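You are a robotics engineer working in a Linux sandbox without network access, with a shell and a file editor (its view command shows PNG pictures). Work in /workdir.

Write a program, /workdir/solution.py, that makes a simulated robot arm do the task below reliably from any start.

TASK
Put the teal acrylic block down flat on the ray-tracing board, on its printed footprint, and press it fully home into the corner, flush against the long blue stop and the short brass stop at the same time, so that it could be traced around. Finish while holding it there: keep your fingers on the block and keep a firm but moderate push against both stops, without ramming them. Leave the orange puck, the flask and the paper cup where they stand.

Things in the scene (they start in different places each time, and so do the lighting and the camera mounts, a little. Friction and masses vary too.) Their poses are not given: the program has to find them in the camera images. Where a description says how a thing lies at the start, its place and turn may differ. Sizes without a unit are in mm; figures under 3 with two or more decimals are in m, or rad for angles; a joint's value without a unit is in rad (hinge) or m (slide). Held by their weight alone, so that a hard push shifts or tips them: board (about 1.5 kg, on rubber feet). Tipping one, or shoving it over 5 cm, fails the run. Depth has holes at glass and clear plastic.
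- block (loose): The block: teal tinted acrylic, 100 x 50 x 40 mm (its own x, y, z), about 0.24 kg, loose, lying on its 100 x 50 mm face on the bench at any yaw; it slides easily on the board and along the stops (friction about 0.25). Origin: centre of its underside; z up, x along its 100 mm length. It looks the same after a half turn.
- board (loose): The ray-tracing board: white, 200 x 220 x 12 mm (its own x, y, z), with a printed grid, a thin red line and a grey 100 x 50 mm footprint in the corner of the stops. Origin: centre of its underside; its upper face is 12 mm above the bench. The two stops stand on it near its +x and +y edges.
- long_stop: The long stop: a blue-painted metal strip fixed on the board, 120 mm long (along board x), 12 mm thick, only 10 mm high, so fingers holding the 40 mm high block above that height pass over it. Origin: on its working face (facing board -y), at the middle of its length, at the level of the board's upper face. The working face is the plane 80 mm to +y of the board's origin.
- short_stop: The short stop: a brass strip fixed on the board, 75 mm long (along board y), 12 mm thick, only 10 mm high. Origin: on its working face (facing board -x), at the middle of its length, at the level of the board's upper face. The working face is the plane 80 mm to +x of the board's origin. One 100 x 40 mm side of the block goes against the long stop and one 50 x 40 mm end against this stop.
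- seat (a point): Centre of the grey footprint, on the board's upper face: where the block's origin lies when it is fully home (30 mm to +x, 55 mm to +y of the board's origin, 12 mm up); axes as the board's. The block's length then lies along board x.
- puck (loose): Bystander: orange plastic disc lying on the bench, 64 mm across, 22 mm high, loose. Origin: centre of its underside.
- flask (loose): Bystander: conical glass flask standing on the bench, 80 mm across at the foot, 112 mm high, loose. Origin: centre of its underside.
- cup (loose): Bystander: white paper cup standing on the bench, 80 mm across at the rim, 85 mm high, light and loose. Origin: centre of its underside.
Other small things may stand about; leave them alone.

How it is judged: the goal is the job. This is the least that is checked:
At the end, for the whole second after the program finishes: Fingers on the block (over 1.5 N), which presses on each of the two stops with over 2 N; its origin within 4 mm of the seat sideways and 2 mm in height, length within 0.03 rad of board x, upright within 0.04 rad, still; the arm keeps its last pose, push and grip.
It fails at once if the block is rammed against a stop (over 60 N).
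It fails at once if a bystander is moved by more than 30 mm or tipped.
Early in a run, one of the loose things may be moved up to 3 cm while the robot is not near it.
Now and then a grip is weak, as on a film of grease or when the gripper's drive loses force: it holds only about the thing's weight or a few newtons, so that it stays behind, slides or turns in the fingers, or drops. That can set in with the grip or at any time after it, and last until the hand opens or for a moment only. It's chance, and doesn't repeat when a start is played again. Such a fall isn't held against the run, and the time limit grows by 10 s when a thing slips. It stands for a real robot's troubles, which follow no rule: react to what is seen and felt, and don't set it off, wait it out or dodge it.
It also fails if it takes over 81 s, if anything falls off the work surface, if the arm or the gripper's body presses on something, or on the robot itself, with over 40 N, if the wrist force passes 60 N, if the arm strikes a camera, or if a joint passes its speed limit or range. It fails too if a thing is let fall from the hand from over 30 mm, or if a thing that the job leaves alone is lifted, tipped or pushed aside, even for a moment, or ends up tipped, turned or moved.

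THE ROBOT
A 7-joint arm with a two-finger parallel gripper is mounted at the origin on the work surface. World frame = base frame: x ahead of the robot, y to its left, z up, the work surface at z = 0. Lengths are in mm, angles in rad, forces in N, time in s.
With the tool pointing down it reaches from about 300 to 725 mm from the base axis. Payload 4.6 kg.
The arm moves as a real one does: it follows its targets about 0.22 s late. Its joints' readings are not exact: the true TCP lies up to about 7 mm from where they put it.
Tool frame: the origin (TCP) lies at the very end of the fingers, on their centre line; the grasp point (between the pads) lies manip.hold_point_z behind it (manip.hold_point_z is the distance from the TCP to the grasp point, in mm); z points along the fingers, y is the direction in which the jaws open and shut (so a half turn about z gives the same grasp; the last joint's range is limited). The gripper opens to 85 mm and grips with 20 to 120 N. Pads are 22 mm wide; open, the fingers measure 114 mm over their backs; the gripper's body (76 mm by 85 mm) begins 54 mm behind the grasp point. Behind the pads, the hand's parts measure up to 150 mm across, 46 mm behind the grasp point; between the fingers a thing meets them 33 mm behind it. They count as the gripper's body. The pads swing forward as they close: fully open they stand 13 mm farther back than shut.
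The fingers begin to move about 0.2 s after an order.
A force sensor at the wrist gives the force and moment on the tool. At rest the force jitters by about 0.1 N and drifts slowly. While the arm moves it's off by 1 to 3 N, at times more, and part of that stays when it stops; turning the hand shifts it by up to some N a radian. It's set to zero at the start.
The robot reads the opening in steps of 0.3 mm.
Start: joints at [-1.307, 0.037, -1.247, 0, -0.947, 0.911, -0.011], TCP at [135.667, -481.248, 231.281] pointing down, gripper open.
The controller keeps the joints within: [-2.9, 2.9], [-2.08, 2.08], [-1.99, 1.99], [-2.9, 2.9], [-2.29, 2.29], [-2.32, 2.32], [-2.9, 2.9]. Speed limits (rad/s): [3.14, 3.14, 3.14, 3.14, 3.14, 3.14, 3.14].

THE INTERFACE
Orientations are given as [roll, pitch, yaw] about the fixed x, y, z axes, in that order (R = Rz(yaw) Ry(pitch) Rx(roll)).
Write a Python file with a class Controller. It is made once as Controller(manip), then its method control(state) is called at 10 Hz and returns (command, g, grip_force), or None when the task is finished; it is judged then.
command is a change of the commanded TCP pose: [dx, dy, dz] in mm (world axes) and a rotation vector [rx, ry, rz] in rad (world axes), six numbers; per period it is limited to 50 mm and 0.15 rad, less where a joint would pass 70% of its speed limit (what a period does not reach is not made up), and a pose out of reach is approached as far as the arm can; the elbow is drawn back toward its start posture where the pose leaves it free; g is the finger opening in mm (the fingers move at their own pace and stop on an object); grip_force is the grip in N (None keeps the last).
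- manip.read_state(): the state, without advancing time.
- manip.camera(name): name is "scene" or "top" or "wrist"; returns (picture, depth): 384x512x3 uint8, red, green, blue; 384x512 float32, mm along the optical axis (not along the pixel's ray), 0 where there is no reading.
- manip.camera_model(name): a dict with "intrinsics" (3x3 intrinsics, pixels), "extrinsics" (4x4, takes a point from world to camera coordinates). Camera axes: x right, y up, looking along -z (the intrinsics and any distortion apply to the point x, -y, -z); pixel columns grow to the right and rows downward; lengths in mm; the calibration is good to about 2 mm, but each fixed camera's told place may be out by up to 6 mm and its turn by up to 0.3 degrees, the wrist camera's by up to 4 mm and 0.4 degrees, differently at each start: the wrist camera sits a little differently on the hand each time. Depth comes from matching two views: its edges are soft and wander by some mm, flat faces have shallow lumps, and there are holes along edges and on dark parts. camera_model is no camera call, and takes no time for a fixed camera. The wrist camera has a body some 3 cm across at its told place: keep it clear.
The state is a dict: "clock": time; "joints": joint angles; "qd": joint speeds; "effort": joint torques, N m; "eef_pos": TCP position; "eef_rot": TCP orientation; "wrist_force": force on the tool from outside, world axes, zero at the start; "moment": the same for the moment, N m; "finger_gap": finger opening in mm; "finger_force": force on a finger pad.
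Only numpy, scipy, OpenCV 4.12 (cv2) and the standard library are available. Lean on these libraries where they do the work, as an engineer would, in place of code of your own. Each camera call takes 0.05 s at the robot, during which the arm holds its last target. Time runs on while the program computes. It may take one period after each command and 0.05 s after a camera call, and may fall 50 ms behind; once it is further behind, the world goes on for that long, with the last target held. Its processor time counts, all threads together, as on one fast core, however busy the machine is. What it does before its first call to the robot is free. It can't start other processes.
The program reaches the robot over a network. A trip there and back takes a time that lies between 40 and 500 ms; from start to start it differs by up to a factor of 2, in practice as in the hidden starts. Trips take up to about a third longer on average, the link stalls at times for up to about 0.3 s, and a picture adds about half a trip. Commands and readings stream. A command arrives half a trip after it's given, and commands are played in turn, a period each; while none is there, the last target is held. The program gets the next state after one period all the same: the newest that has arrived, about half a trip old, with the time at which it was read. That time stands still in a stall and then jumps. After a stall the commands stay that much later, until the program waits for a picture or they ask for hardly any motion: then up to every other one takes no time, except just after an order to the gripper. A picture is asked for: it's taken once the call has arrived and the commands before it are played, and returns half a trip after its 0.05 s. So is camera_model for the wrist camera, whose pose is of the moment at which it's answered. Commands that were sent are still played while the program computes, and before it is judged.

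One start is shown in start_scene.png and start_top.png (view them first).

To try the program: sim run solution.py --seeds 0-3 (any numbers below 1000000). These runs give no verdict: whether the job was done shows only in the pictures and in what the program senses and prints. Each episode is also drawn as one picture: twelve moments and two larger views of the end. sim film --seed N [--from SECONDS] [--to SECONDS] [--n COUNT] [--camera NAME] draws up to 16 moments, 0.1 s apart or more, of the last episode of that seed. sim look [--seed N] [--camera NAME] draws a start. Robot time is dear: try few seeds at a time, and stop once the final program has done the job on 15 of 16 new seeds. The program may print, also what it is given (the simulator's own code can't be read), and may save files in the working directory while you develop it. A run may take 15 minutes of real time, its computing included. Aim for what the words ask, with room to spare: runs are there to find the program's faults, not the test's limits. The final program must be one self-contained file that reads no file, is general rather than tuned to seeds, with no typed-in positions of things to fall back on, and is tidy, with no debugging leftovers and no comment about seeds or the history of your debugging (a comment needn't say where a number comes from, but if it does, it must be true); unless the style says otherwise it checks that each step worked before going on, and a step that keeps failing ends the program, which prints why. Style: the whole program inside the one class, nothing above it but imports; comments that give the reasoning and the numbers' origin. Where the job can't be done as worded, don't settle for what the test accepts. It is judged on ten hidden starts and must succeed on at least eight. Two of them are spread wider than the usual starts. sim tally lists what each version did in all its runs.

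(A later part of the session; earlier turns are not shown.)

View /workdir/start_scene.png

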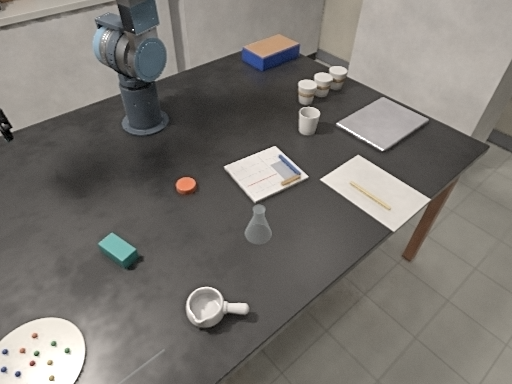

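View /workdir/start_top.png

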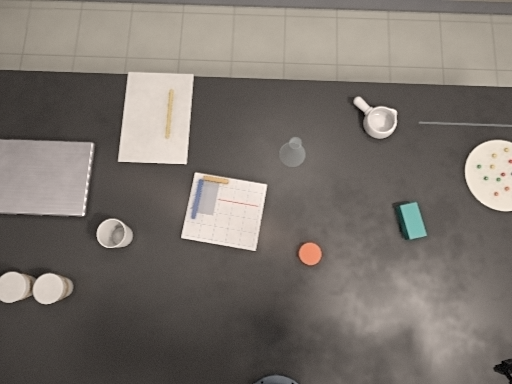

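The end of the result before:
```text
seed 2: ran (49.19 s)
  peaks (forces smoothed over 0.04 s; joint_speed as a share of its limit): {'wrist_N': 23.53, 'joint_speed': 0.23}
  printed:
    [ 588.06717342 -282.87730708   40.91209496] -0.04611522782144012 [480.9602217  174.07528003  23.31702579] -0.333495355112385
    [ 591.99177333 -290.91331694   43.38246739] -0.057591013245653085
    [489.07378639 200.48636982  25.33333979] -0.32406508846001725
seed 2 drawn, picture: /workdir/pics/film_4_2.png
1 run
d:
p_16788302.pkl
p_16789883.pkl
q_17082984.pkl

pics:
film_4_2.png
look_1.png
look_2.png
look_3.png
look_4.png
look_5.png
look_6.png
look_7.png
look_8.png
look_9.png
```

```bash
cd /workdir; cat > an2.py <<'E'
import pickle,glob,numpy as np,cv2
from scipy.spatial.transform import Rotation as Ro
np.set_printoptions(precision=2,suppress=True,linewidth=200)
log,pics=pickle.load(open(sorted(glob.glob('d/q_*'))[-1],'rb'))
cv2.imwrite('m.png',np.vstack([np.hstack([p[1][...,::-1] for p in pics[i:i+3]]) for i in (0,3,6)]))
y=-0.324;B=Ro.from_euler('z',y).as_matrix()
for i,(st,p,t) in enumerate(log):
    if i%2==0 or t in('down','y','x'):print(i,t,'%.2f'%st['clock'],p@B,(st['eef_pos']-p)@B,st['wrist_force']@B,(st['moment']@B*100),'%.1f %.1f'%(st['finger_gap'],st['finger_force']),'%.3f'%abs(st['qd']).max())
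E
python3 an2.py
```

View /workdir/m.png

View /workdir/pics/film_4_2.png

```text
0 toblock 0.00 [ 282.81 -411.86  230.87] [-1.07 -0.97  0.18] [0. 0. 0.] [-0.08  0.59 -0.32] 85.4 0.0 0.001
2 toblock 0.42 [ 291.31 -404.15  229.45] [-9.53 -8.76  1.68] [ 0.16  0.05 -0.12] [ 0.24  0.06 -0.48] 85.4 0.0 0.002
4 toblock 0.60 [ 307.92 -389.08  226.68] [-25.71 -23.55   4.61] [-0.23 -0.13 -0.24] [-0.11  2.45  0.31] 85.2 0.0 0.024
6 toblock 0.81 [ 331.85 -367.36  222.68] [-43.8  -40.78   7.9 ] [-0.09 -0.19  1.03] [-1.68  1.33 -0.19] 84.9 0.0 0.123
8 toblock 1.02 [ 361.99 -340.01  217.65] [-60.37 -55.47  10.45] [ 0.08 -0.18  0.58] [-0.69  0.06 -1.33] 84.9 0.0 0.232
10 toblock 1.21 [ 396.93 -308.31  211.82] [-76.17 -69.89  13.06] [-1.09 -1.02  0.18] [-0.5   0.98 -0.51] 84.9 0.0 0.315
12 toblock 1.42 [ 435.04 -273.73  205.46] [-86.77 -79.05  15.04] [ 0.76 -0.47 -1.78] [-0.9   0.55  1.11] 84.9 0.0 0.406
14 toblock 1.59 [ 474.53 -237.9   198.87] [-98.19 -89.42  16.95] [-0.38  1.46  0.25] [-0.91 -0.74 -0.23] 84.9 0.0 0.458
16 toblock 1.81 [ 513.56 -202.49  192.36] [-98.3  -89.38  16.21] [ 0.23  1.02 -0.93] [ 0.38 -0.21 -1.09] 84.9 0.0 0.488
18 toblock 2.02 [ 550.3  -169.16  186.23] [-94.55 -86.59  15.72] [-1.62  1.   -0.13] [-0.9   0.31 -0.94] 84.9 0.0 0.481
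20 toblock 2.20 [ 583.04 -139.46  180.76] [-91.48 -83.8   15.27] [-0.69  1.56 -0.67] [-0.35 -1.07  0.12] 84.9 0.0 0.448
22 toblock 2.42 [ 610.23 -114.78  176.22] [-77.82 -71.27  13.04] [-1.59  1.13  0.14] [ 0.92 -1.57 -1.35] 84.9 0.0 0.385
24 toblock 2.62 [630.62 -96.28 172.82] [-64.54 -58.9   10.8 ] [-0.62  1.34  0.13] [ 0.04 -1.6  -0.07] 84.9 0.0 0.374
26 toblock 2.82 [643.25 -84.82 170.71] [-47.73 -43.37   7.95] [-1.09  0.24 -0.96] [ 1.45 -2.79 -1.36] 84.9 0.0 0.355
28 toblock 3.02 [647.53 -80.94 170.  ] [-28.32 -25.41   4.59] [-0.17  0.94 -0.31] [ 1.26 -1.23 -1.15] 84.9 0.0 0.294
30 toblock 3.22 [647.53 -80.94 170.  ] [-11.48 -10.48   2.03] [-0.28  0.44 -0.14] [-0.88 -3.76  0.06] 84.9 0.0 0.203
32 toblock 3.41 [647.53 -80.94 170.  ] [-3.02 -2.98  0.67] [-0.55  1.42  0.22] [ 1.04 -2.47 -1.08] 84.9 0.0 0.083
34 toblock 3.60 [647.53 -80.94 161.88] [-0.57 -0.85  8.47] [-0.67  1.    0.28] [-0.42 -1.19 -0.18] 84.9 0.0 0.017
36 toblock 4.32 [647.53 -80.94 114.37] [ 0.07 -0.26 55.88] [-0.85  1.1   0.28] [ 0.45 -0.89 -0.41] 84.9 0.0 0.001
38 toblock 4.53 [647.53 -80.94  85.  ] [ 0.51 -0.31 80.88] [-1.15  0.99  1.37] [ 0.   -1.75 -2.3 ] 84.9 0.0 0.168
40 toblock 4.72 [647.53 -80.94  85.  ] [ 0.69 -0.3  49.85] [-0.02  1.03  0.85] [ 0.28 -2.05 -0.64] 84.9 0.0 0.352
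42 toblock 4.92 [647.53 -80.94  85.  ] [-0.04 -0.13 13.74] [-1.02  0.58 -0.96] [-1.97 -1.28 -1.07] 84.9 0.0 0.187
44 toblock 5.12 [648.45 -81.87  85.  ] [-0.75  0.78  2.82] [-0.33  0.78 -0.18] [ 0.67 -1.03 -0.07] 84.9 0.0 0.041
46 toblock 5.82 [652.89 -86.38  85.  ] [-5.1   5.27  0.31] [-0.57  1.11  0.13] [-0.25 -1.2  -2.1 ] 84.9 0.0 0.001
48 toblock 6.02 [653.81 -87.31  82.46] [-6.02  6.19  2.  ] [-0.8   1.22  0.06] [1.28 0.15 0.05] 84.9 0.0 0.038
50 toblock 6.21 [653.81 -87.31  64.44] [-3.14  3.4  20.34] [-0.62  1.14  0.02] [-0.74 -0.44 -1.34] 84.9 0.0 0.084
52 toblock 6.42 [653.81 -87.31  38.94] [-0.7   0.58 44.77] [-0.6   0.98 -0.01] [ 0.22 -0.45 -1.2 ] 84.9 0.0 0.034
54 toblock 6.62 [653.81 -87.31  20.92] [ 0.43 -0.07 52.07] [-0.48  0.25 -0.02] [-1.73 -0.66 -0.78] 84.9 0.0 0.134
56 toblock 6.82 [653.81 -87.31  18.38] [ 0.19 -0.11 32.27] [0.5  1.92 0.53] [-1.27 -1.07 -1.13] 84.9 0.0 0.165
58 toblock 7.02 [653.81 -87.31  18.38] [-0.01 -0.13 11.42] [-0.19  1.22 -0.11] [-0.38 -1.67 -0.87] 84.9 0.0 0.108
60 toblock 7.22 [653.81 -87.31  18.38] [ 0.03 -0.13  2.43] [-0.57  1.28 -0.03] [-0.6  -1.77 -0.61] 84.9 0.0 0.029
62 grip 7.92 [653.81 -87.31  18.38] [ 0.16 -0.15  0.19] [-0.8   0.95  0.21] [-0.91 -0.57  0.13] 84.9 0.0 0.001
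64 grip 8.12 [653.81 -87.31  18.38] [ 0.05 -0.14  0.15] [-0.71  1.26  0.16] [-0.35 -0.56  0.5 ] 84.9 0.0 0.002
66 grip 8.31 [653.81 -87.31  18.38] [-0.1  -0.12  0.02] [-0.66  1.25 -0.02] [-0.57 -1.06 -1.31] 69.4 0.0 0.004
68 grip 8.52 [653.81 -87.31  18.38] [ 0.19 -0.23  0.31] [0.15 1.62 4.49] [-2.72 -8.06 -1.62] 48.9 63.1 0.002
70 grip 8.72 [653.81 -87.31  18.38] [ 0.18 -0.24  0.3 ] [0.53 1.69 4.53] [ -1.68 -16.04  -0.34] 48.9 63.2 0.004
72 grip 8.90 [653.81 -87.31  18.38] [ 0.18 -0.23  0.31] [0.71 1.72 4.64] [ -4.12 -19.48  -0.51] 48.9 63.2 0.003
74 grip 9.11 [653.81 -87.31  18.38] [ 0.18 -0.24  0.3 ] [0.63 1.63 5.11] [ -5.31 -21.73   0.36] 48.9 63.2 0.004
76 lift 9.31 [653.81 -87.31  21.73] [ 0.18 -0.23 -3.05] [0.85 1.7  5.16] [ -6.25 -20.87  -0.8 ] 48.9 63.2 0.002
78 lift 9.52 [653.81 -87.31  43.38] [  0.17  -0.23 -24.7 ] [0.63 1.62 5.39] [ -6.42 -22.04  -0.9 ] 48.9 63.2 0.003
80 lift 9.62 [653.81 -87.31  65.03] [  0.14  -0.24 -46.33] [0.65 0.92 1.73] [-12.31 -19.46   0.74] 48.9 63.0 0.007
82 lift 9.92 [653.81 -87.31  68.38] [ -0.23  -0.19 -35.91] [-0.63  0.46 -2.61] [-1.35 -1.05 -0.45] 48.9 62.3 0.120
84 lift 10.11 [653.81 -87.31  68.38] [  0.29  -0.25 -15.95] [-0.28  0.79 -2.45] [-0.45 -1.72  0.02] 48.9 62.3 0.132
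86 lift 10.32 [653.81 -87.31  68.38] [ 0.33 -0.26 -2.86] [-0.33  1.11 -2.7 ] [ 2.05 -1.25 -0.42] 48.9 62.3 0.042
88 carry 11.04 [649.87 -82.91  68.59] [ 3.97 -4.63 -0.01] [-0.54  1.28 -2.47] [-0.85 -3.54 -0.55] 48.9 62.3 0.001
90 carry 11.25 [638.27 -69.93  69.21] [ 15.64 -17.61  -0.39] [-0.75  1.14 -3.  ] [ 1.35 -1.49 -0.57] 48.9 62.3 0.011
92 carry 11.45 [619.57 -49.02  70.2 ] [ 31.92 -36.01  -0.89] [-0.21  0.72 -2.36] [-1.47 -4.02 -1.16] 48.9 62.3 0.123
94 carry 11.65 [594.73 -21.23  71.51] [ 48.58 -54.43  -2.11] [-0.16  0.41 -2.55] [-3.87 -4.29  0.06] 48.9 62.3 0.260
96 carry 11.85 [564.98  12.05  73.09] [ 63.24 -70.45  -2.83] [ 0.44  0.12 -1.88] [-3.01 -4.82 -0.61] 48.9 62.3 0.385
98 carry 12.05 [531.82  49.15  74.84] [ 74.82 -82.96  -3.26] [-0.12  0.68 -2.27] [-1.73 -3.99 -1.24] 48.9 62.3 0.466
100 carry 12.23 [496.9   88.2   76.69] [ 85.05 -94.01  -3.64] [ 1.54  0.3  -2.27] [-2.1  -3.16 -0.71] 48.9 62.3 0.497
102 carry 12.45 [461.99 127.25  78.54] [ 86.21 -94.92  -3.6 ] [ 0.06  0.78 -2.18] [-1.89 -2.02 -1.4 ] 48.9 62.3 0.494
104 carry 12.65 [428.82 164.35  80.3 ] [ 85.46 -93.89  -3.54] [-0.06  0.65 -1.7 ] [-1.2  -2.44  0.82] 48.9 62.3 0.565
106 carry 12.84 [399.07 197.63  81.87] [ 81.84 -89.79  -3.42] [-0.16  2.78 -2.11] [-0.24 -4.02 -1.11] 48.9 62.3 0.608
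108 carry 13.04 [374.23 225.42  83.19] [ 72.66 -79.66  -3.05] [-0.71  1.01 -1.83] [ 1.98 -1.38 -0.37] 48.9 62.3 0.620
110 carry 13.25 [355.54 246.33  84.18] [ 59.28 -65.04  -2.49] [-0.76  2.22 -2.02] [ 0.78 -3.17  1.02] 48.9 62.3 0.573
112 carry 13.45 [343.93 259.31  84.79] [ 43.88 -48.19  -1.78] [-0.81  0.86 -2.41] [ 2.74  0.14 -0.49] 48.9 62.4 0.510
114 carry 13.64 [340.   263.71  85.  ] [ 26.72 -29.4   -0.92] [-0.03  0.78 -2.04] [ 3.09 -0.09 -0.69] 48.9 62.4 0.403
116 carry 13.83 [340.   263.71  85.  ] [ 11.53 -12.79  -0.15] [-0.44  0.73 -2.15] [ 2.76 -0.7   0.13] 48.9 62.4 0.266
118 carry 14.05 [340.   263.71  85.  ] [ 2.73 -3.    0.18] [-0.21  1.2  -2.17] [ 3.71  0.61 -0.26] 48.9 62.4 0.095
120 carry 14.25 [348.75 270.01  80.66] [-8.09 -6.99  4.53] [-0.12  1.02 -2.49] [ 1.58 -0.64 -0.17] 48.9 62.4 0.019
122 carry 14.97 [391.04 300.45  59.72] [-50.96 -36.96  25.51] [-0.1   0.68 -2.46] [ 1.69 -1.4  -0.22] 48.9 62.4 0.001
124 carry 15.18 [399.8  306.76  55.38] [-54.88 -39.62  27.06] [-2.18  0.59 -2.17] [-6.82  7.75 -0.14] 48.9 62.4 0.368
126 carry 15.38 [399.8  306.76  55.38] [-25.9  -18.16  13.66] [-0.84  1.99 -1.98] [ 3.94 -7.06 -1.48] 48.9 62.3 0.663
128 carry 15.57 [399.8  306.76  55.38] [-5.73 -3.67  2.67] [-0.26  1.33 -2.41] [ 3.45 -7.56 -0.96] 48.9 62.3 0.197
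130 carry 16.27 [399.8  306.76  46.88] [ 0.06 -0.23  8.76] [-0.39  0.92 -2.43] [ 0.6  -1.62  0.04] 48.9 62.3 0.001
132 carry 16.47 [399.8  306.76  38.38] [ 0.1  -0.21 17.17] [-0.51  0.66 -2.36] [ 0.6  -0.93 -1.58] 48.9 62.3 0.006
134 carry 16.67 [399.8  306.76  38.38] [ 0.47  0.07 12.8 ] [-0.41  1.01 -2.77] [ 1.36 -2.75 -0.85] 48.9 62.3 0.064
136 carry 16.79 [399.8  306.76  38.38] [ 0.18 -0.14  6.64] [-0.35  0.62 -2.63] [ 1.24 -1.76 -0.3 ] 48.9 62.3 0.057
138 carry 17.06 [399.8  306.76  38.38] [ 0.08 -0.22  0.95] [-0.08  0.97 -2.4 ] [ 1.73 -3.57  0.45] 48.9 62.3 0.010
140 carry 17.27 [399.8  306.76  38.38] [ 0.13 -0.18  0.41] [-0.3   0.88 -2.54] [ 0.65 -1.3   0.26] 48.9 62.3 0.002
142 carry 17.47 [399.8  306.76  38.38] [ 0.12 -0.18  0.28] [-0.52  0.65 -2.45] [ 1.43 -2.25 -0.18] 48.9 62.3 0.001
144 down0 17.66 [399.8  306.76  38.38] [ 0.14 -0.17  0.24] [-0.34  0.87 -2.56] [ 1.84 -0.94  0.16] 48.9 62.3 0.001
146 down0 17.87 [399.8  306.76  38.38] [ 0.17 -0.15  0.21] [-0.07  1.21 -2.43] [ 0.54 -2.25 -1.21] 48.9 62.3 0.001
148 down0 18.07 [399.8  306.76  38.38] [ 0.19 -0.14  0.18] [-0.32  0.84 -2.41] [ 0.92 -1.7  -0.42] 48.9 62.3 0.001
150 down0 18.25 [399.8  306.76  38.38] [ 0.22 -0.11  0.17] [-0.34  0.99 -2.23] [-0.1 -1.8 -2.4] 48.9 62.3 0.001
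151 down 18.37 [399.8  306.76  38.13] [ 0.23 -0.1   0.4 ] [-0.21  0.96 -2.19] [ 0.87 -2.83  0.07] 48.9 62.3 0.001
152 down 18.47 [399.8  306.76  37.88] [ 0.2  -0.12  0.64] [-0.39  1.03 -1.95] [ 0.34 -1.58 -0.17] 48.9 62.3 0.005
153 down 18.56 [399.8  306.76  37.63] [ 0.14 -0.18  0.88] [-0.34  0.91 -2.52] [ 0.94 -0.83 -1.14] 48.9 62.3 0.002
154 down 18.67 [399.8  306.76  37.38] [ 0.1  -0.2   1.11] [-0.33  1.21 -2.39] [ 0.64 -2.49 -0.5 ] 48.9 62.3 0.001
155 down 18.76 [399.8  306.76  37.13] [ 0.09 -0.21  1.31] [-0.64  0.96 -2.31] [ 1.22 -2.72 -0.92] 48.9 62.3 0.002
156 down 18.86 [399.8  306.76  36.88] [ 0.07 -0.23  1.46] [-0.33  1.09 -2.27] [-0.21 -1.94 -0.99] 48.9 62.3 0.003
157 down 18.96 [399.8  306.76  36.63] [ 0.02 -0.25  1.59] [-0.32  1.17 -2.37] [ 1.55 -3.04 -0.98] 48.9 62.3 0.004
158 down 18.97 [399.8  306.76  36.38] [ 0.03 -0.25  1.84] [-0.3   1.23 -2.43] [-0.04 -2.15 -0.79] 48.9 62.3 0.002
159 down 19.16 [399.8  306.76  36.13] [-0.1  -0.35  1.69] [-0.49  1.08 -2.45] [ 0.68 -1.84 -1.63] 48.9 62.3 0.005
160 down 19.27 [399.8  306.76  35.88] [-0.07 -0.32  1.61] [-0.34  0.86 -2.36] [ 0.82 -3.15 -1.14] 48.9 62.3 0.006
161 down 19.36 [399.8  306.76  35.63] [-0.01 -0.29  1.65] [-0.37  1.02 -2.51] [ 0.83 -2.62  0.06] 48.9 62.3 0.003
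162 down 19.47 [399.8  306.76  35.38] [ 0.04 -0.25  1.68] [-0.16  1.06 -2.19] [ 0.91 -2.71 -0.24] 48.9 62.3 0.003
163 down 19.55 [399.8  306.76  35.13] [ 0.05 -0.24  1.68] [-0.36  0.98 -2.39] [ 0.67 -0.83  0.17] 48.9 62.3 0.005
164 down 19.67 [399.8  306.76  34.88] [ 0.07 -0.23  1.52] [-0.26  0.83 -2.26] [ 0.39 -2.58 -2.13] 48.9 62.3 0.004
165 down 19.77 [399.8  306.76  34.63] [ 0.07 -0.22  1.47] [-0.22  1.16 -2.18] [ 0.26 -1.92 -1.62] 48.9 62.3 0.004
166 down 19.87 [399.8  306.76  34.38] [ 0.08 -0.22  1.47] [-0.53  1.17 -2.42] [ 0.24 -3.17 -1.83] 48.9 62.3 0.004
167 down 19.97 [399.8  306.76  34.13] [ 0.09 -0.2   1.49] [-0.45  0.97 -2.57] [ 0.92 -1.9  -0.49] 48.9 62.3 0.003
168 down 20.06 [399.8  306.76  33.88] [ 0.08 -0.21  1.51] [-0.36  1.02 -2.33] [-0.35 -2.6  -0.91] 48.9 62.3 0.005
169 down 20.17 [399.8  306.76  33.63] [ 0.09 -0.21  1.49] [-0.33  0.69 -2.34] [ 0.71 -2.01 -2.16] 48.9 62.3 0.004
170 down 20.27 [399.8  306.76  33.38] [ 0.1 -0.2  1.5] [-0.44  1.05 -2.6 ] [ 0.67 -1.82 -0.56] 48.9 62.3 0.004
171 down 20.37 [399.8  306.76  33.13] [ 0.09 -0.21  1.49] [-0.59  0.87 -2.49] [ 0.21 -2.95 -0.07] 48.9 62.3 0.003
172 down 20.46 [399.8  306.76  32.88] [ 0.09 -0.2   1.51] [-0.45  1.08 -2.36] [ 0.64 -2.56 -1.57] 48.9 62.3 0.003
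173 down 20.56 [399.8  306.76  32.63] [ 0.1  -0.21  1.52] [-0.2   1.03 -2.28] [ 2.03 -2.15 -0.76] 48.9 62.3 0.004
174 down 20.66 [399.8  306.76  32.38] [ 0.1  -0.2   1.52] [-0.25  0.97 -2.47] [ 0.61 -1.99 -0.35] 48.9 62.3 0.003
175 down 20.77 [399.8  306.76  32.13] [ 0.1 -0.2  1.5] [-0.14  1.04 -2.43] [ 1.34 -2.35 -0.8 ] 48.9 62.3 0.003
176 down 20.87 [399.8  306.76  31.88] [ 0.1 -0.2  1.5] [-0.24  0.62 -2.35] [ 1.47 -2.3   0.72] 48.9 62.3 0.003
177 down 20.96 [399.8  306.76  31.63] [ 0.1  -0.2   1.52] [-0.08  0.76 -2.27] [ 0.71 -2.72 -0.44] 48.9 62.3 0.004
178 down 21.05 [399.8  306.76  31.38] [ 0.09 -0.21  1.53] [-0.41  1.15 -2.17] [ 1.06 -0.9  -0.14] 48.9 62.3 0.005
179 down 21.17 [399.8  306.76  31.13] [ 0.1  -0.21  1.49] [-0.32  0.85 -2.15] [-0.03 -0.99 -1.73] 48.9 62.3 0.002
180 down 21.27 [399.8  306.76  30.88] [ 0.1  -0.2   1.49] [-0.41  0.84 -2.4 ] [ 0.25 -3.26 -1.16] 48.9 62.3 0.004
181 down 21.37 [399.8  306.76  30.63] [ 0.1 -0.2  1.5] [-0.54  0.91 -2.51] [ 0.54 -0.55 -0.59] 48.9 62.3 0.003
182 down 21.47 [399.8  306.76  30.38] [ 0.09 -0.2   1.49] [-0.46  0.89 -2.47] [ 0.39 -2.69 -0.08] 48.9 62.3 0.004
183 down 21.57 [399.8  306.76  30.13] [ 0.09 -0.2   1.49] [-0.3   0.91 -2.44] [-0.4  -2.52 -0.86] 48.9 62.3 0.004
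184 down 21.67 [399.8  306.76  29.88] [ 0.1  -0.2   1.49] [-0.65  0.9  -1.94] [-0.06 -3.16 -0.04] 48.9 62.3 0.003
185 down 21.77 [399.8  306.76  29.63] [ 0.1  -0.21  1.49] [-0.23  0.83 -2.27] [ 0.62 -2.19 -0.71] 48.9 62.3 0.003
186 down 21.87 [399.8  306.76  29.38] [ 0.1 -0.2  1.5] [-0.21  0.84 -2.29] [ 0.61 -1.76 -0.78] 48.9 62.3 0.004
187 down 21.97 [399.8  306.76  29.13] [ 0.09 -0.2   1.49] [-0.47  0.69 -2.18] [-0.25 -2.47 -1.43] 48.9 62.3 0.005
188 down 22.07 [399.8  306.76  28.88] [ 0.1 -0.2  1.5] [-0.22  0.59 -0.8 ] [ 0.78  0.05 -1.21] 48.9 62.5 0.002
189 down 22.17 [399.8  306.76  28.63] [ 0.11 -0.18  1.69] [-1.32 -0.51  3.5 ] [-11.5   18.81   1.91] 48.9 63.0 0.002
190 downh 22.27 [399.8  306.76  28.63] [ 0.22 -0.11  1.65] [-2.38 -0.97  8.19] [-15.17  40.11   3.16] 48.9 63.6 0.002
192 downh 22.47 [399.8  306.76  28.63] [ 0.35 -0.02  1.57] [-3.74 -2.17 15.2 ] [-25.9   68.69   6.2 ] 48.9 64.5 0.001
194 downh 22.65 [399.8  306.76  28.63] [0.46 0.07 1.52] [-4.92 -2.99 19.89] [-29.82  88.23   7.6 ] 48.9 65.0 0.001
196 downh 22.86 [399.8  306.76  28.63] [0.51 0.1  1.5 ] [-5.22 -2.98 21.05] [-32.1   94.72   7.97] 48.9 65.2 0.001
198 downh 23.06 [399.8  306.76  28.63] [0.5  0.11 1.51] [-5.4  -3.44 21.48] [-33.27  97.54   8.19] 48.9 65.2 0.001
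200 downh 23.27 [399.8  306.76  28.63] [0.51 0.11 1.5 ] [-5.38 -3.32 21.66] [-35.65  99.27   6.64] 48.9 65.2 0.002
202 downh 23.47 [399.8  306.76  28.63] [0.52 0.12 1.51] [-5.63 -3.51 21.89] [-36.79 101.72   5.8 ] 48.9 65.3 0.001
204 downh 23.67 [399.8  306.76  28.63] [0.52 0.1  1.5 ] [-5.8  -3.62 22.28] [-38.31 103.45   6.32] 48.9 65.3 0.001
206 up 23.87 [399.8  306.76  28.83] [0.51 0.11 1.3 ] [-5.74 -3.7  22.44] [-39.71 104.47   5.59] 48.9 65.3 0.001
208 up 24.06 [399.8  306.76  29.03] [0.51 0.12 1.1 ] [-5.85 -3.85 22.7 ] [-40.74 105.6    5.58] 48.9 65.3 0.001
210 up 24.24 [399.8  306.76  29.23] [0.52 0.1  0.9 ] [-5.86 -3.63 22.57] [-40.16 105.27   6.25] 48.9 65.3 0.002
212 up 24.47 [399.8  306.76  29.43] [0.51 0.11 0.7 ] [-5.76 -3.88 22.56] [-39.6  106.61   7.72] 48.9 65.3 0.001
214 up 24.65 [399.8  306.76  29.63] [0.51 0.12 0.5 ] [-5.84 -3.86 22.6 ] [-40.42 105.02   6.11] 48.9 65.3 0.001
216 up 24.86 [399.8  306.76  29.83] [0.51 0.11 0.29] [-5.85 -3.8  22.72] [-40.39 106.72   5.35] 48.9 65.3 0.001
218 up 25.06 [399.8  306.76  30.03] [0.51 0.11 0.1 ] [-5.78 -3.77 22.65] [-40.9  105.23   5.74] 48.9 65.3 0.001
220 up 25.27 [399.8  306.76  30.23] [ 0.53  0.12 -0.09] [-4.99 -2.73 20.25] [-28.2   92.29   6.76] 48.9 65.2 0.001
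< truncated lines 132-189 >
... [-125.52  -14.19  -26.56] 48.9 62.5 0.006
290 yh 32.27 [399.8  319.01  31.33] [-0.15 -2.    0.06] [ 0.19 -8.02 -0.31] [-172.15  -19.74  -34.88] 48.9 62.6 0.006
292 yh 32.47 [399.8  319.01  31.33] [-0.21 -1.63  0.02] [-0.73 -7.63 -0.23] [-166.15   -5.86  -31.05] 48.9 62.7 0.005
294 yh 32.67 [399.8  319.01  31.33] [-0.25 -1.39  0.  ] [-0.87 -7.81  0.07] [-165.62   -2.8   -30.21] 48.9 62.7 0.002
296 yh 32.87 [399.8  319.01  31.33] [-0.26 -1.34  0.  ] [-0.9  -7.91 -0.06] [-169.     -3.76  -28.53] 48.9 62.7 0.001
298 yh 33.06 [399.8  319.01  31.33] [-0.25 -1.35  0.  ] [-0.89 -8.12  0.26] [-170.39   -0.87  -28.93] 48.9 62.7 0.001
300 yh 33.26 [399.8  319.01  31.33] [-0.25 -1.34 -0.01] [-0.82 -7.81  0.06] [-170.55   -4.09  -30.3 ] 48.9 62.7 0.001
302 yh 33.47 [399.8  319.01  31.33] [-0.25 -1.35 -0.01] [-0.66 -7.82 -0.08] [-169.61   -5.47  -30.05] 48.9 62.7 0.001
304 x0 33.67 [399.8  319.01  31.33] [-0.25 -1.35 -0.02] [-0.74 -7.57 -0.1 ] [-168.12   -5.57  -29.43] 48.9 62.7 0.001
306 x0 33.87 [399.8  319.01  31.33] [-0.25 -1.34 -0.01] [-0.81 -7.86 -0.07] [-174.22   -0.18  -29.52] 48.9 62.7 0.001
308 x0 34.07 [399.8  319.01  31.33] [-0.24 -1.34 -0.  ] [-1.08 -8.16  0.25] [-175.44    0.65  -30.66] 48.9 62.7 0.001
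310 x0 34.24 [399.8  319.01  31.33] [-0.24 -1.34 -0.01] [-0.91 -8.17 -0.07] [-176.87    1.54  -28.88] 48.9 62.7 0.001
312 x 34.47 [400.05 319.01  31.33] [-0.5  -1.35 -0.02] [-0.98 -8.05  0.12] [-176.69    1.9   -29.11] 48.9 62.7 0.001
313 x 34.47 [400.3  319.01  31.33] [-0.75 -1.35 -0.02] [-0.98 -8.05  0.12] [-176.69    1.9   -29.11] 48.9 62.7 0.001
314 x 34.67 [400.55 319.01  31.33] [-1.   -1.34 -0.01] [-1.11 -8.15  0.06] [-178.34    3.02  -30.23] 48.9 62.7 0.002
315 x 34.76 [400.8  319.01  31.33] [-1.24 -1.34 -0.02] [-1.37 -8.13 -0.01] [-176.74    5.25  -28.44] 48.9 62.7 0.000
316 x 34.87 [401.05 319.01  31.33] [-1.47 -1.31 -0.04] [-1.61 -7.31 -0.25] [-159.02   15.13  -26.25] 48.9 62.6 0.004
317 x 34.96 [401.3  319.01  31.33] [-1.69 -1.3  -0.07] [-1.58 -7.85 -0.52] [-172.17   12.56  -28.27] 48.9 62.6 0.006
318 x 35.07 [401.55 319.01  31.33] [-1.93 -1.29 -0.1 ] [-1.61 -8.4  -0.34] [-182.99   14.12  -29.33] 48.9 62.7 0.006
319 x 35.16 [401.8  319.01  31.33] [-2.09 -1.2  -0.13] [-2.28 -7.33 -1.44] [-158.26   31.73  -23.44] 48.9 62.6 0.007
320 x 35.27 [402.05 319.01  31.33] [-2.19 -1.09 -0.19] [-2.29 -7.03 -1.41] [-154.72   33.64  -23.74] 48.9 62.6 0.005
321 x 35.37 [402.3  319.01  31.33] [-2.31 -0.98 -0.22] [-2.45 -6.78 -1.87] [-150.91   35.12  -22.17] 48.9 62.5 0.006
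322 x 35.47 [402.55 319.01  31.33] [-2.36 -0.93 -0.23] [-2.49 -6.63 -2.31] [-149.08   36.65  -22.47] 48.9 62.5 0.006
323 x 35.55 [402.8  319.01  31.33] [-2.42 -0.93 -0.24] [-2.53 -6.62 -2.2 ] [-148.78   38.47  -21.62] 48.9 62.5 0.007
324 x 35.67 [403.05 319.01  31.33] [-2.39 -0.92 -0.25] [-2.23 -6.54 -2.24] [-148.     36.32  -21.1 ] 48.9 62.5 0.006
325 x 35.76 [403.3  319.01  31.33] [-2.41 -0.93 -0.26] [-2.26 -6.73 -2.55] [-147.87   38.11  -22.16] 48.9 62.5 0.005
326 x 35.87 [403.55 319.01  31.33] [-2.4  -0.92 -0.26] [-2.08 -6.29 -2.29] [-149.26   36.41  -20.27] 48.9 62.5 0.007
327 x 35.97 [403.8  319.01  31.33] [-2.39 -0.92 -0.26] [-2.36 -6.46 -2.15] [-148.36   37.24  -20.73] 48.9 62.5 0.007
328 x 36.07 [404.05 319.01  31.33] [-2.39 -0.92 -0.25] [-2.78 -6.63 -2.1 ] [-148.08   36.89  -21.78] 48.9 62.5 0.006
329 x 36.17 [404.3  319.01  31.33] [-2.41 -0.93 -0.26] [-2.41 -6.44 -2.37] [-149.27   37.52  -22.74] 48.9 62.5 0.007
330 x 36.27 [404.55 319.01  31.33] [-2.4  -0.93 -0.26] [-2.56 -6.61 -2.2 ] [-148.57   36.77  -21.62] 48.9 62.5 0.007
331 x 36.37 [404.8  319.01  31.33] [-2.4  -0.93 -0.26] [-2.41 -6.19 -2.32] [-149.69   37.16  -22.97] 48.9 62.5 0.007
332 x 36.47 [405.05 319.01  31.33] [-2.41 -0.93 -0.27] [-2.55 -6.54 -2.29] [-150.1    36.3   -22.91] 48.9 62.5 0.006
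333 x 36.57 [405.3  319.01  31.33] [-2.4  -0.93 -0.26] [-2.34 -6.63 -2.01] [-148.62   37.22  -20.66] 48.9 62.5 0.006
334 x 36.67 [405.55 319.01  31.33] [-2.4  -0.93 -0.26] [-2.24 -6.7  -2.18] [-150.59   37.    -21.79] 48.9 62.5 0.007
335 x 36.77 [405.8  319.01  31.33] [-2.4  -0.93 -0.26] [-2.56 -6.58 -2.2 ] [-149.26   38.4   -21.02] 48.9 62.5 0.007
336 x 36.85 [406.05 319.01  31.33] [-2.44 -0.94 -0.26] [-2.38 -6.39 -2.25] [-150.35   37.55  -21.47] 48.9 62.5 0.005
337 x 36.96 [406.3  319.01  31.33] [-2.43 -0.93 -0.26] [-2.4  -6.56 -2.2 ] [-150.65   37.41  -21.35] 48.9 62.5 0.006
338 x 37.07 [406.55 319.01  31.33] [-2.4  -0.93 -0.26] [-2.4  -6.25 -2.33] [-150.35   37.66  -21.01] 48.9 62.5 0.006
339 x 37.17 [406.8  319.01  31.33] [-2.41 -0.94 -0.27] [-2.43 -6.36 -2.29] [-151.14   37.18  -21.87] 48.9 62.5 0.007
340 x 37.26 [407.05 319.01  31.33] [-2.43 -0.94 -0.27] [-2.36 -6.44 -2.53] [-150.28   38.31  -22.59] 48.9 62.5 0.006
341 x 37.37 [407.3  319.01  31.33] [-2.41 -0.94 -0.27] [-2.47 -6.44 -2.09] [-151.71   36.99  -21.79] 48.9 62.5 0.006
342 x 37.47 [407.55 319.01  31.33] [-2.4  -0.95 -0.27] [-2.59 -6.48 -2.5 ] [-151.03   37.77  -22.84] 48.9 62.5 0.006
343 x 37.56 [407.8  319.01  31.33] [-2.43 -0.94 -0.26] [-2.54 -6.42 -2.21] [-150.83   37.65  -22.47] 48.9 62.5 0.006
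344 x 37.59 [408.05 319.01  31.33] [-2.6  -0.94 -0.27] [-2.38 -6.65 -2.2 ] [-151.62   38.82  -22.12] 48.9 62.5 0.008
345 x 37.59 [408.3  319.01  31.33] [-2.85 -0.94 -0.27] [-2.38 -6.65 -2.2 ] [-151.62   38.82  -22.12] 48.9 62.5 0.008
346 x 37.87 [408.55 319.01  31.33] [-2.42 -0.94 -0.27] [-2.3  -6.56 -2.32] [-152.31   37.58  -22.3 ] 48.9 62.5 0.005
347 x 37.97 [408.8  319.01  31.33] [-2.5  -0.94 -0.27] [-2.41 -6.32 -2.11] [-152.24   37.94  -21.88] 48.9 62.5 0.003
348 x 38.06 [409.05 319.01  31.33] [-2.63 -0.94 -0.27] [-2.59 -6.32 -2.11] [-150.87   38.69  -21.34] 48.9 62.5 0.005
349 x 38.17 [409.3  319.01  31.33] [-2.66 -0.94 -0.27] [-2.61 -6.69 -2.38] [-152.23   37.65  -21.97] 48.9 62.5 0.006
350 x 38.27 [409.55 319.01  31.33] [-2.7  -0.95 -0.28] [-2.54 -6.77 -2.23] [-151.9    38.48  -20.89] 48.9 62.5 0.006
351 x 38.37 [409.8  319.01  31.33] [-2.7  -0.95 -0.27] [-2.43 -6.54 -2.31] [-151.72   38.17  -20.31] 48.9 62.5 0.007
352 x 38.45 [410.05 319.01  31.33] [-2.75 -0.95 -0.26] [-2.45 -6.78 -2.24] [-154.32   38.3   -22.87] 48.9 62.5 0.006
353 x 38.54 [410.3  319.01  31.33] [-2.78 -0.95 -0.28] [-2.47 -6.55 -2.33] [-152.12   38.61  -22.34] 48.9 62.5 0.007
354 x 38.67 [410.55 319.01  31.33] [-2.71 -0.95 -0.27] [-2.41 -6.49 -2.26] [-151.89   37.82  -22.34] 48.9 62.5 0.006
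355 x 38.76 [410.8  319.01  31.33] [-2.73 -0.95 -0.27] [-2.59 -6.75 -2.43] [-152.7    38.11  -21.15] 48.9 62.5 0.006
356 x 38.86 [411.05 319.01  31.33] [-2.74 -0.95 -0.27] [-2.79 -6.61 -2.32] [-154.1    38.35  -22.91] 48.9 62.5 0.007
357 x 38.97 [411.3  319.01  31.33] [-2.72 -0.95 -0.28] [-2.65 -6.71 -2.18] [-153.79   39.48  -21.56] 48.9 62.5 0.007
358 x 39.06 [411.55 319.01  31.33] [-2.74 -0.96 -0.28] [-2.77 -6.76 -2.16] [-155.31   38.45  -21.47] 48.9 62.5 0.006
359 x 39.17 [411.8  319.01  31.33] [-2.71 -0.95 -0.27] [-2.55 -6.62 -2.41] [-152.74   37.94  -22.39] 48.9 62.5 0.007
360 x 39.26 [412.05 319.01  31.33] [-2.74 -0.96 -0.28] [-2.64 -6.6  -2.33] [-153.61   37.88  -22.48] 48.9 62.5 0.007
361 x 39.37 [412.3  319.01  31.33] [-2.73 -0.96 -0.28] [-2.36 -6.8  -2.3 ] [-153.88   38.34  -22.52] 48.9 62.5 0.008
362 x 39.46 [412.55 319.01  31.33] [-2.75 -0.95 -0.28] [-2.4  -6.81 -2.43] [-152.95   39.57  -22.8 ] 48.9 62.5 0.007
363 x 39.57 [412.8  319.01  31.33] [-2.73 -0.95 -0.28] [-2.61 -6.8  -2.4 ] [-153.39   38.37  -22.86] 48.9 62.5 0.008
364 x 39.67 [413.05 319.01  31.33] [-2.73 -0.96 -0.28] [-2.5  -7.06 -2.54] [-154.57   38.75  -22.15] 48.9 62.5 0.008
365 x 39.76 [413.3  319.01  31.33] [-2.91 -0.98 -0.28] [-5.27 -5.57 -0.98] [-129.58   83.93  -25.58] 48.9 62.4 0.007
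366 x 39.85 [413.55 319.01  31.33] [-3.13 -0.99 -0.28] [-6.73 -4.82 -0.05] [-112.25  117.64  -28.59] 48.9 62.5 0.006
367 x 39.97 [413.8  319.01  31.33] [-3.33 -1.02 -0.31] [-9.04 -3.98  0.55] [-93.15 156.98 -32.53] 48.9 62.6 0.006
368 x 40.06 [414.05 319.01  31.33] [-3.55 -1.02 -0.34] [-9.85 -3.93  0.86] [-96.37 172.92 -35.02] 48.9 62.7 0.006
369 x 40.17 [414.3  319.01  31.33] [-3.5  -0.89 -0.34] [-8.59 -2.85 -0.67] [-76.11 152.96 -33.03] 48.9 62.6 0.007
370 x 40.27 [414.55 319.01  31.33] [-3.38 -0.76 -0.34] [-8.45 -2.33 -0.72] [-65.85 155.5  -31.85] 48.9 62.5 0.007
371 x 40.36 [414.8  319.01  31.33] [-3.45 -0.7  -0.34] [-8.82 -2.08 -0.63] [-62.47 159.39 -31.76] 48.9 62.5 0.006
372 x 40.47 [415.05 319.01  31.33] [-3.44 -0.64 -0.33] [-8.9  -1.77 -0.81] [-55.27 160.05 -29.5 ] 48.9 62.5 0.007
373 x 40.57 [415.3  319.01  31.33] [-3.44 -0.59 -0.32] [-8.87 -1.53 -0.61] [-50.59 161.06 -29.81] 48.9 62.5 0.007
374 x 40.67 [415.55 319.01  31.33] [-3.45 -0.54 -0.31] [-8.74 -1.22 -0.48] [-47.2  162.48 -29.44] 48.9 62.5 0.005
375 x 40.76 [415.8  319.01  31.33] [-3.46 -0.51 -0.31] [-9.02 -0.77 -0.66] [-41.59 163.69 -27.66] 48.9 62.5 0.007
376 x 40.87 [416.05 319.01  31.33] [-3.44 -0.48 -0.3 ] [-8.8  -0.73 -0.8 ] [-38.73 163.72 -29.08] 48.9 62.5 0.006
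377 x 40.95 [416.3  319.01  31.33] [-3.49 -0.46 -0.31] [-8.95 -0.72 -0.81] [-37.82 163.45 -28.25] 48.9 62.5 0.007
378 x 41.04 [416.55 319.01  31.33] [-3.5  -0.43 -0.3 ] [-8.97 -0.82 -0.75] [-34.59 163.58 -27.32] 48.9 62.6 0.007
379 x 41.16 [416.8  319.01  31.33] [-3.46 -0.41 -0.3 ] [-8.86 -0.43 -0.7 ] [-32.55 163.31 -27.82] 48.9 62.6 0.006
380 x 41.25 [417.05 319.01  31.33] [-3.48 -0.39 -0.29] [-8.95 -0.62 -0.81] [-31.58 164.22 -26.26] 48.9 62.6 0.007
381 x 41.36 [417.3  319.01  31.33] [-3.46 -0.38 -0.29] [-9.06 -0.41 -1.02] [-28.75 163.92 -27.14] 48.9 62.6 0.007
382 x 41.46 [417.55 319.01  31.33] [-3.45 -0.37 -0.28] [-8.83 -0.26 -1.15] [-27.55 165.08 -27.83] 48.9 62.6 0.006
383 x 41.57 [417.8  319.01  31.33] [-3.44 -0.36 -0.29] [-8.76 -0.46 -0.97] [-27.26 164.02 -26.46] 48.9 62.6 0.007
384 x 41.67 [418.05 319.01  31.33] [-3.43 -0.35 -0.28] [-8.94 -0.35 -0.83] [-26.25 164.31 -25.68] 48.9 62.6 0.007
385 x 41.77 [418.3  319.01  31.33] [-3.43 -0.34 -0.28] [-9.22 -0.39 -1.01] [-24.9  164.16 -26.2 ] 48.9 62.6 0.008
386 x 41.85 [418.55 319.01  31.33] [-3.48 -0.34 -0.28] [-8.84 -0.3  -0.87] [-25.51 164.94 -26.87] 48.9 62.6 0.007
387 x 41.97 [418.8  319.01  31.33] [-3.43 -0.33 -0.27] [-8.94  0.   -1.03] [-23.72 164.85 -25.11] 48.9 62.6 0.005
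388 x 42.06 [419.05 319.01  31.33] [-3.45 -0.32 -0.27] [-9.05 -0.18 -0.98] [-24.42 165.68 -24.01] 48.9 62.6 0.007
389 x 42.17 [419.3  319.01  31.33] [-3.43 -0.32 -0.28] [-8.94  0.14 -0.97] [-22.88 164.89 -26.07] 48.9 62.6 0.007
390 x 42.26 [419.55 319.01  31.33] [-3.45 -0.32 -0.27] [-8.94 -0.21 -0.71] [-25.1  165.48 -26.61] 48.9 62.6 0.006
391 x 42.36 [419.8  319.01  31.33] [-3.46 -0.32 -0.28] [-8.9  -0.08 -0.47] [-24.26 164.31 -25.64] 48.9 62.6 0.008
392 x 42.47 [420.05 319.01  31.33] [-3.43 -0.3  -0.27] [-9.1  -0.07 -0.73] [-22.29 164.73 -25.23] 48.9 62.6 0.006
393 x 42.57 [420.3  319.01  31.33] [-3.43 -0.3  -0.27] [-9.16 -0.22 -0.71] [-22.55 164.73 -25.33] 48.9 62.6 0.007
394 x 42.66 [420.55 319.01  31.33] [-3.46 -0.3  -0.27] [-9.   -0.25 -0.71] [-23.24 165.37 -25.92] 48.9 62.6 0.007
395 x 42.77 [420.8  319.01  31.33] [-3.43 -0.3  -0.27] [-8.9   0.01 -0.7 ] [-23.06 165.56 -25.97] 48.9 62.6 0.007
396 x 42.87 [421.05 319.01  31.33] [-3.43 -0.3  -0.27] [-9.05 -0.14 -0.79] [-22.95 165.64 -25.84] 48.9 62.6 0.006
397 x 42.97 [421.3  319.01  31.33] [-3.43 -0.3  -0.27] [-8.98 -0.14 -0.63] [-22.57 164.65 -25.09] 48.9 62.6 0.007
398 x 43.07 [421.55 319.01  31.33] [-3.44 -0.3  -0.27] [-9.27 -0.31 -0.59] [-21.92 166.13 -26.48] 48.9 62.6 0.006
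399 x 43.17 [421.8  319.01  31.33] [-3.44 -0.29 -0.27] [-9.05 -0.26 -0.42] [-21.84 166.31 -25.93] 48.9 62.6 0.006
400 x 43.25 [422.05 319.01  31.33] [-3.49 -0.29 -0.27] [-9.34 -0.28 -0.42] [-23.31 166.43 -25.27] 48.9 62.6 0.007
401 x 43.37 [422.3  319.01  31.33] [-3.44 -0.29 -0.27] [-9.21 -0.05 -0.86] [-22.07 167.04 -25.95] 48.9 62.6 0.006
402 x 43.47 [422.55 319.01  31.33] [-3.44 -0.29 -0.26] [-8.96 -0.04 -0.52] [-22.45 166.48 -27.57] 48.9 62.6 0.006
403 x 43.57 [422.8  319.01  31.33] [-3.44 -0.28 -0.26] [-9.17 -0.07 -0.43] [-21.8  165.54 -25.62] 48.9 62.6 0.006
404 x 43.67 [423.05 319.01  31.33] [-3.44 -0.29 -0.27] [-8.93 -0.12 -0.59] [-22.22 166.7  -26.59] 48.9 62.6 0.007
405 x 43.76 [423.3  319.01  31.33] [-3.47 -0.28 -0.27] [-8.97 -0.09 -0.51] [-21.79 167.95 -26.8 ] 48.9 62.6 0.006
406 x 43.80 [423.55 319.01  31.33] [-3.61 -0.29 -0.26] [-9.11  0.19 -0.65] [-22.02 166.41 -25.16] 48.9 62.6 0.007
407 x 43.80 [423.8  319.01  31.33] [-3.86 -0.29 -0.26] [-9.11  0.19 -0.65] [-22.02 166.41 -25.16] 48.9 62.6 0.007
408 x 44.07 [424.05 319.01  31.33] [-3.44 -0.28 -0.26] [-9.    0.07 -0.59] [-23.22 167.78 -25.41] 48.9 62.6 0.006
409 x 44.17 [424.3  319.01  31.33] [-3.44 -0.28 -0.26] [-8.9   0.09 -0.48] [-22.03 167.29 -27.47] 48.9 62.6 0.006
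410 x 44.26 [424.55 319.01  31.33] [-3.46 -0.27 -0.25] [-9.09  0.07 -0.57] [-22.72 167.72 -25.46] 48.9 62.6 0.005
411 x 44.36 [424.8  319.01  31.33] [-3.47 -0.28 -0.26] [-9.19  0.02 -0.55] [-22.42 167.18 -25.21] 48.9 62.6 0.006
412 x 44.47 [425.05 319.01  31.33] [-3.45 -0.29 -0.26] [-9.28  0.01 -0.54] [-22.17 168.64 -25.55] 48.9 62.6 0.007
413 x 44.57 [425.3  319.01  31.33] [-3.44 -0.28 -0.26] [-9.15  0.06 -0.52] [-23.13 168.59 -25.97] 48.9 62.6 0.007
414 x 44.67 [425.55 319.01  31.33] [-3.44 -0.28 -0.25] [-9.27  0.13 -0.72] [-22.91 166.92 -26.83] 48.9 62.6 0.006
415 x 44.76 [425.8  319.01  31.33] [-3.47 -0.29 -0.26] [-9.09  0.13 -0.21] [-21.83 167.7  -25.59] 48.9 62.6 0.006
416 x 44.86 [426.05 319.01  31.33] [-3.47 -0.27 -0.26] [-9.33 -0.1  -0.57] [-22.98 168.32 -26.78] 48.9 62.6 0.006
417 x 44.97 [426.3  319.01  31.33] [-3.46 -0.28 -0.26] [-9.3  -0.02 -0.29] [-22.2  169.21 -26.21] 48.9 62.6 0.006
418 x 45.06 [426.55 319.01  31.33] [-3.47 -0.27 -0.25] [-9.13  0.06 -0.49] [-23.54 169.24 -26.34] 48.9 62.6 0.007
419 x 45.17 [426.8  319.01  31.33] [-3.45 -0.27 -0.25] [-9.19 -0.05 -0.33] [-23.04 168.79 -26.82] 48.9 62.6 0.008
420 x 45.27 [427.05 319.01  31.33] [-3.45 -0.27 -0.25] [-9.48 -0.01 -0.26] [-22.35 168.7  -26.49] 48.9 62.5 0.007
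421 x 45.37 [427.3  319.01  31.33] [-3.46 -0.28 -0.26] [-9.39  0.13 -0.36] [-21.71 168.35 -27.47] 48.9 62.6 0.007
422 xh 45.47 [427.3  319.01  31.33] [-3.2  -0.28 -0.25] [-9.45  0.08 -0.43] [-23.11 169.66 -26.46] 48.9 62.6 0.008
424 xh 45.66 [427.3  319.01  31.33] [-2.73 -0.28 -0.26] [-9.24  0.05 -0.23] [-23.59 169.4  -27.44] 48.9 62.6 0.006
426 xh 45.86 [427.3  319.01  31.33] [-2.23 -0.28 -0.25] [-9.32  0.13 -0.33] [-22.61 169.37 -26.19] 48.9 62.6 0.007
428 xh 46.05 [427.3  319.01  31.33] [-1.93 -0.27 -0.25] [-9.35 -0.1  -0.44] [-24.59 169.06 -27.18] 48.9 62.6 0.002
430 xh 46.27 [427.3  319.01  31.33] [-1.87 -0.27 -0.25] [-9.14 -0.02 -0.46] [-24.36 169.37 -27.4 ] 48.9 62.6 0.001
432 xh 46.47 [427.3  319.01  31.33] [-1.85 -0.26 -0.25] [-9.44 -0.1  -0.17] [-25.01 171.93 -27.76] 48.9 62.6 0.002
434 xh 46.67 [427.3  319.01  31.33] [-1.85 -0.26 -0.25] [-9.64 -0.3  -0.02] [-28.35 174.24 -27.59] 48.9 62.6 0.001
436 xh 46.86 [427.3  319.01  31.33] [-1.85 -0.27 -0.25] [-9.51 -0.27 -0.03] [-28.14 176.48 -27.7 ] 48.9 62.6 0.001
```

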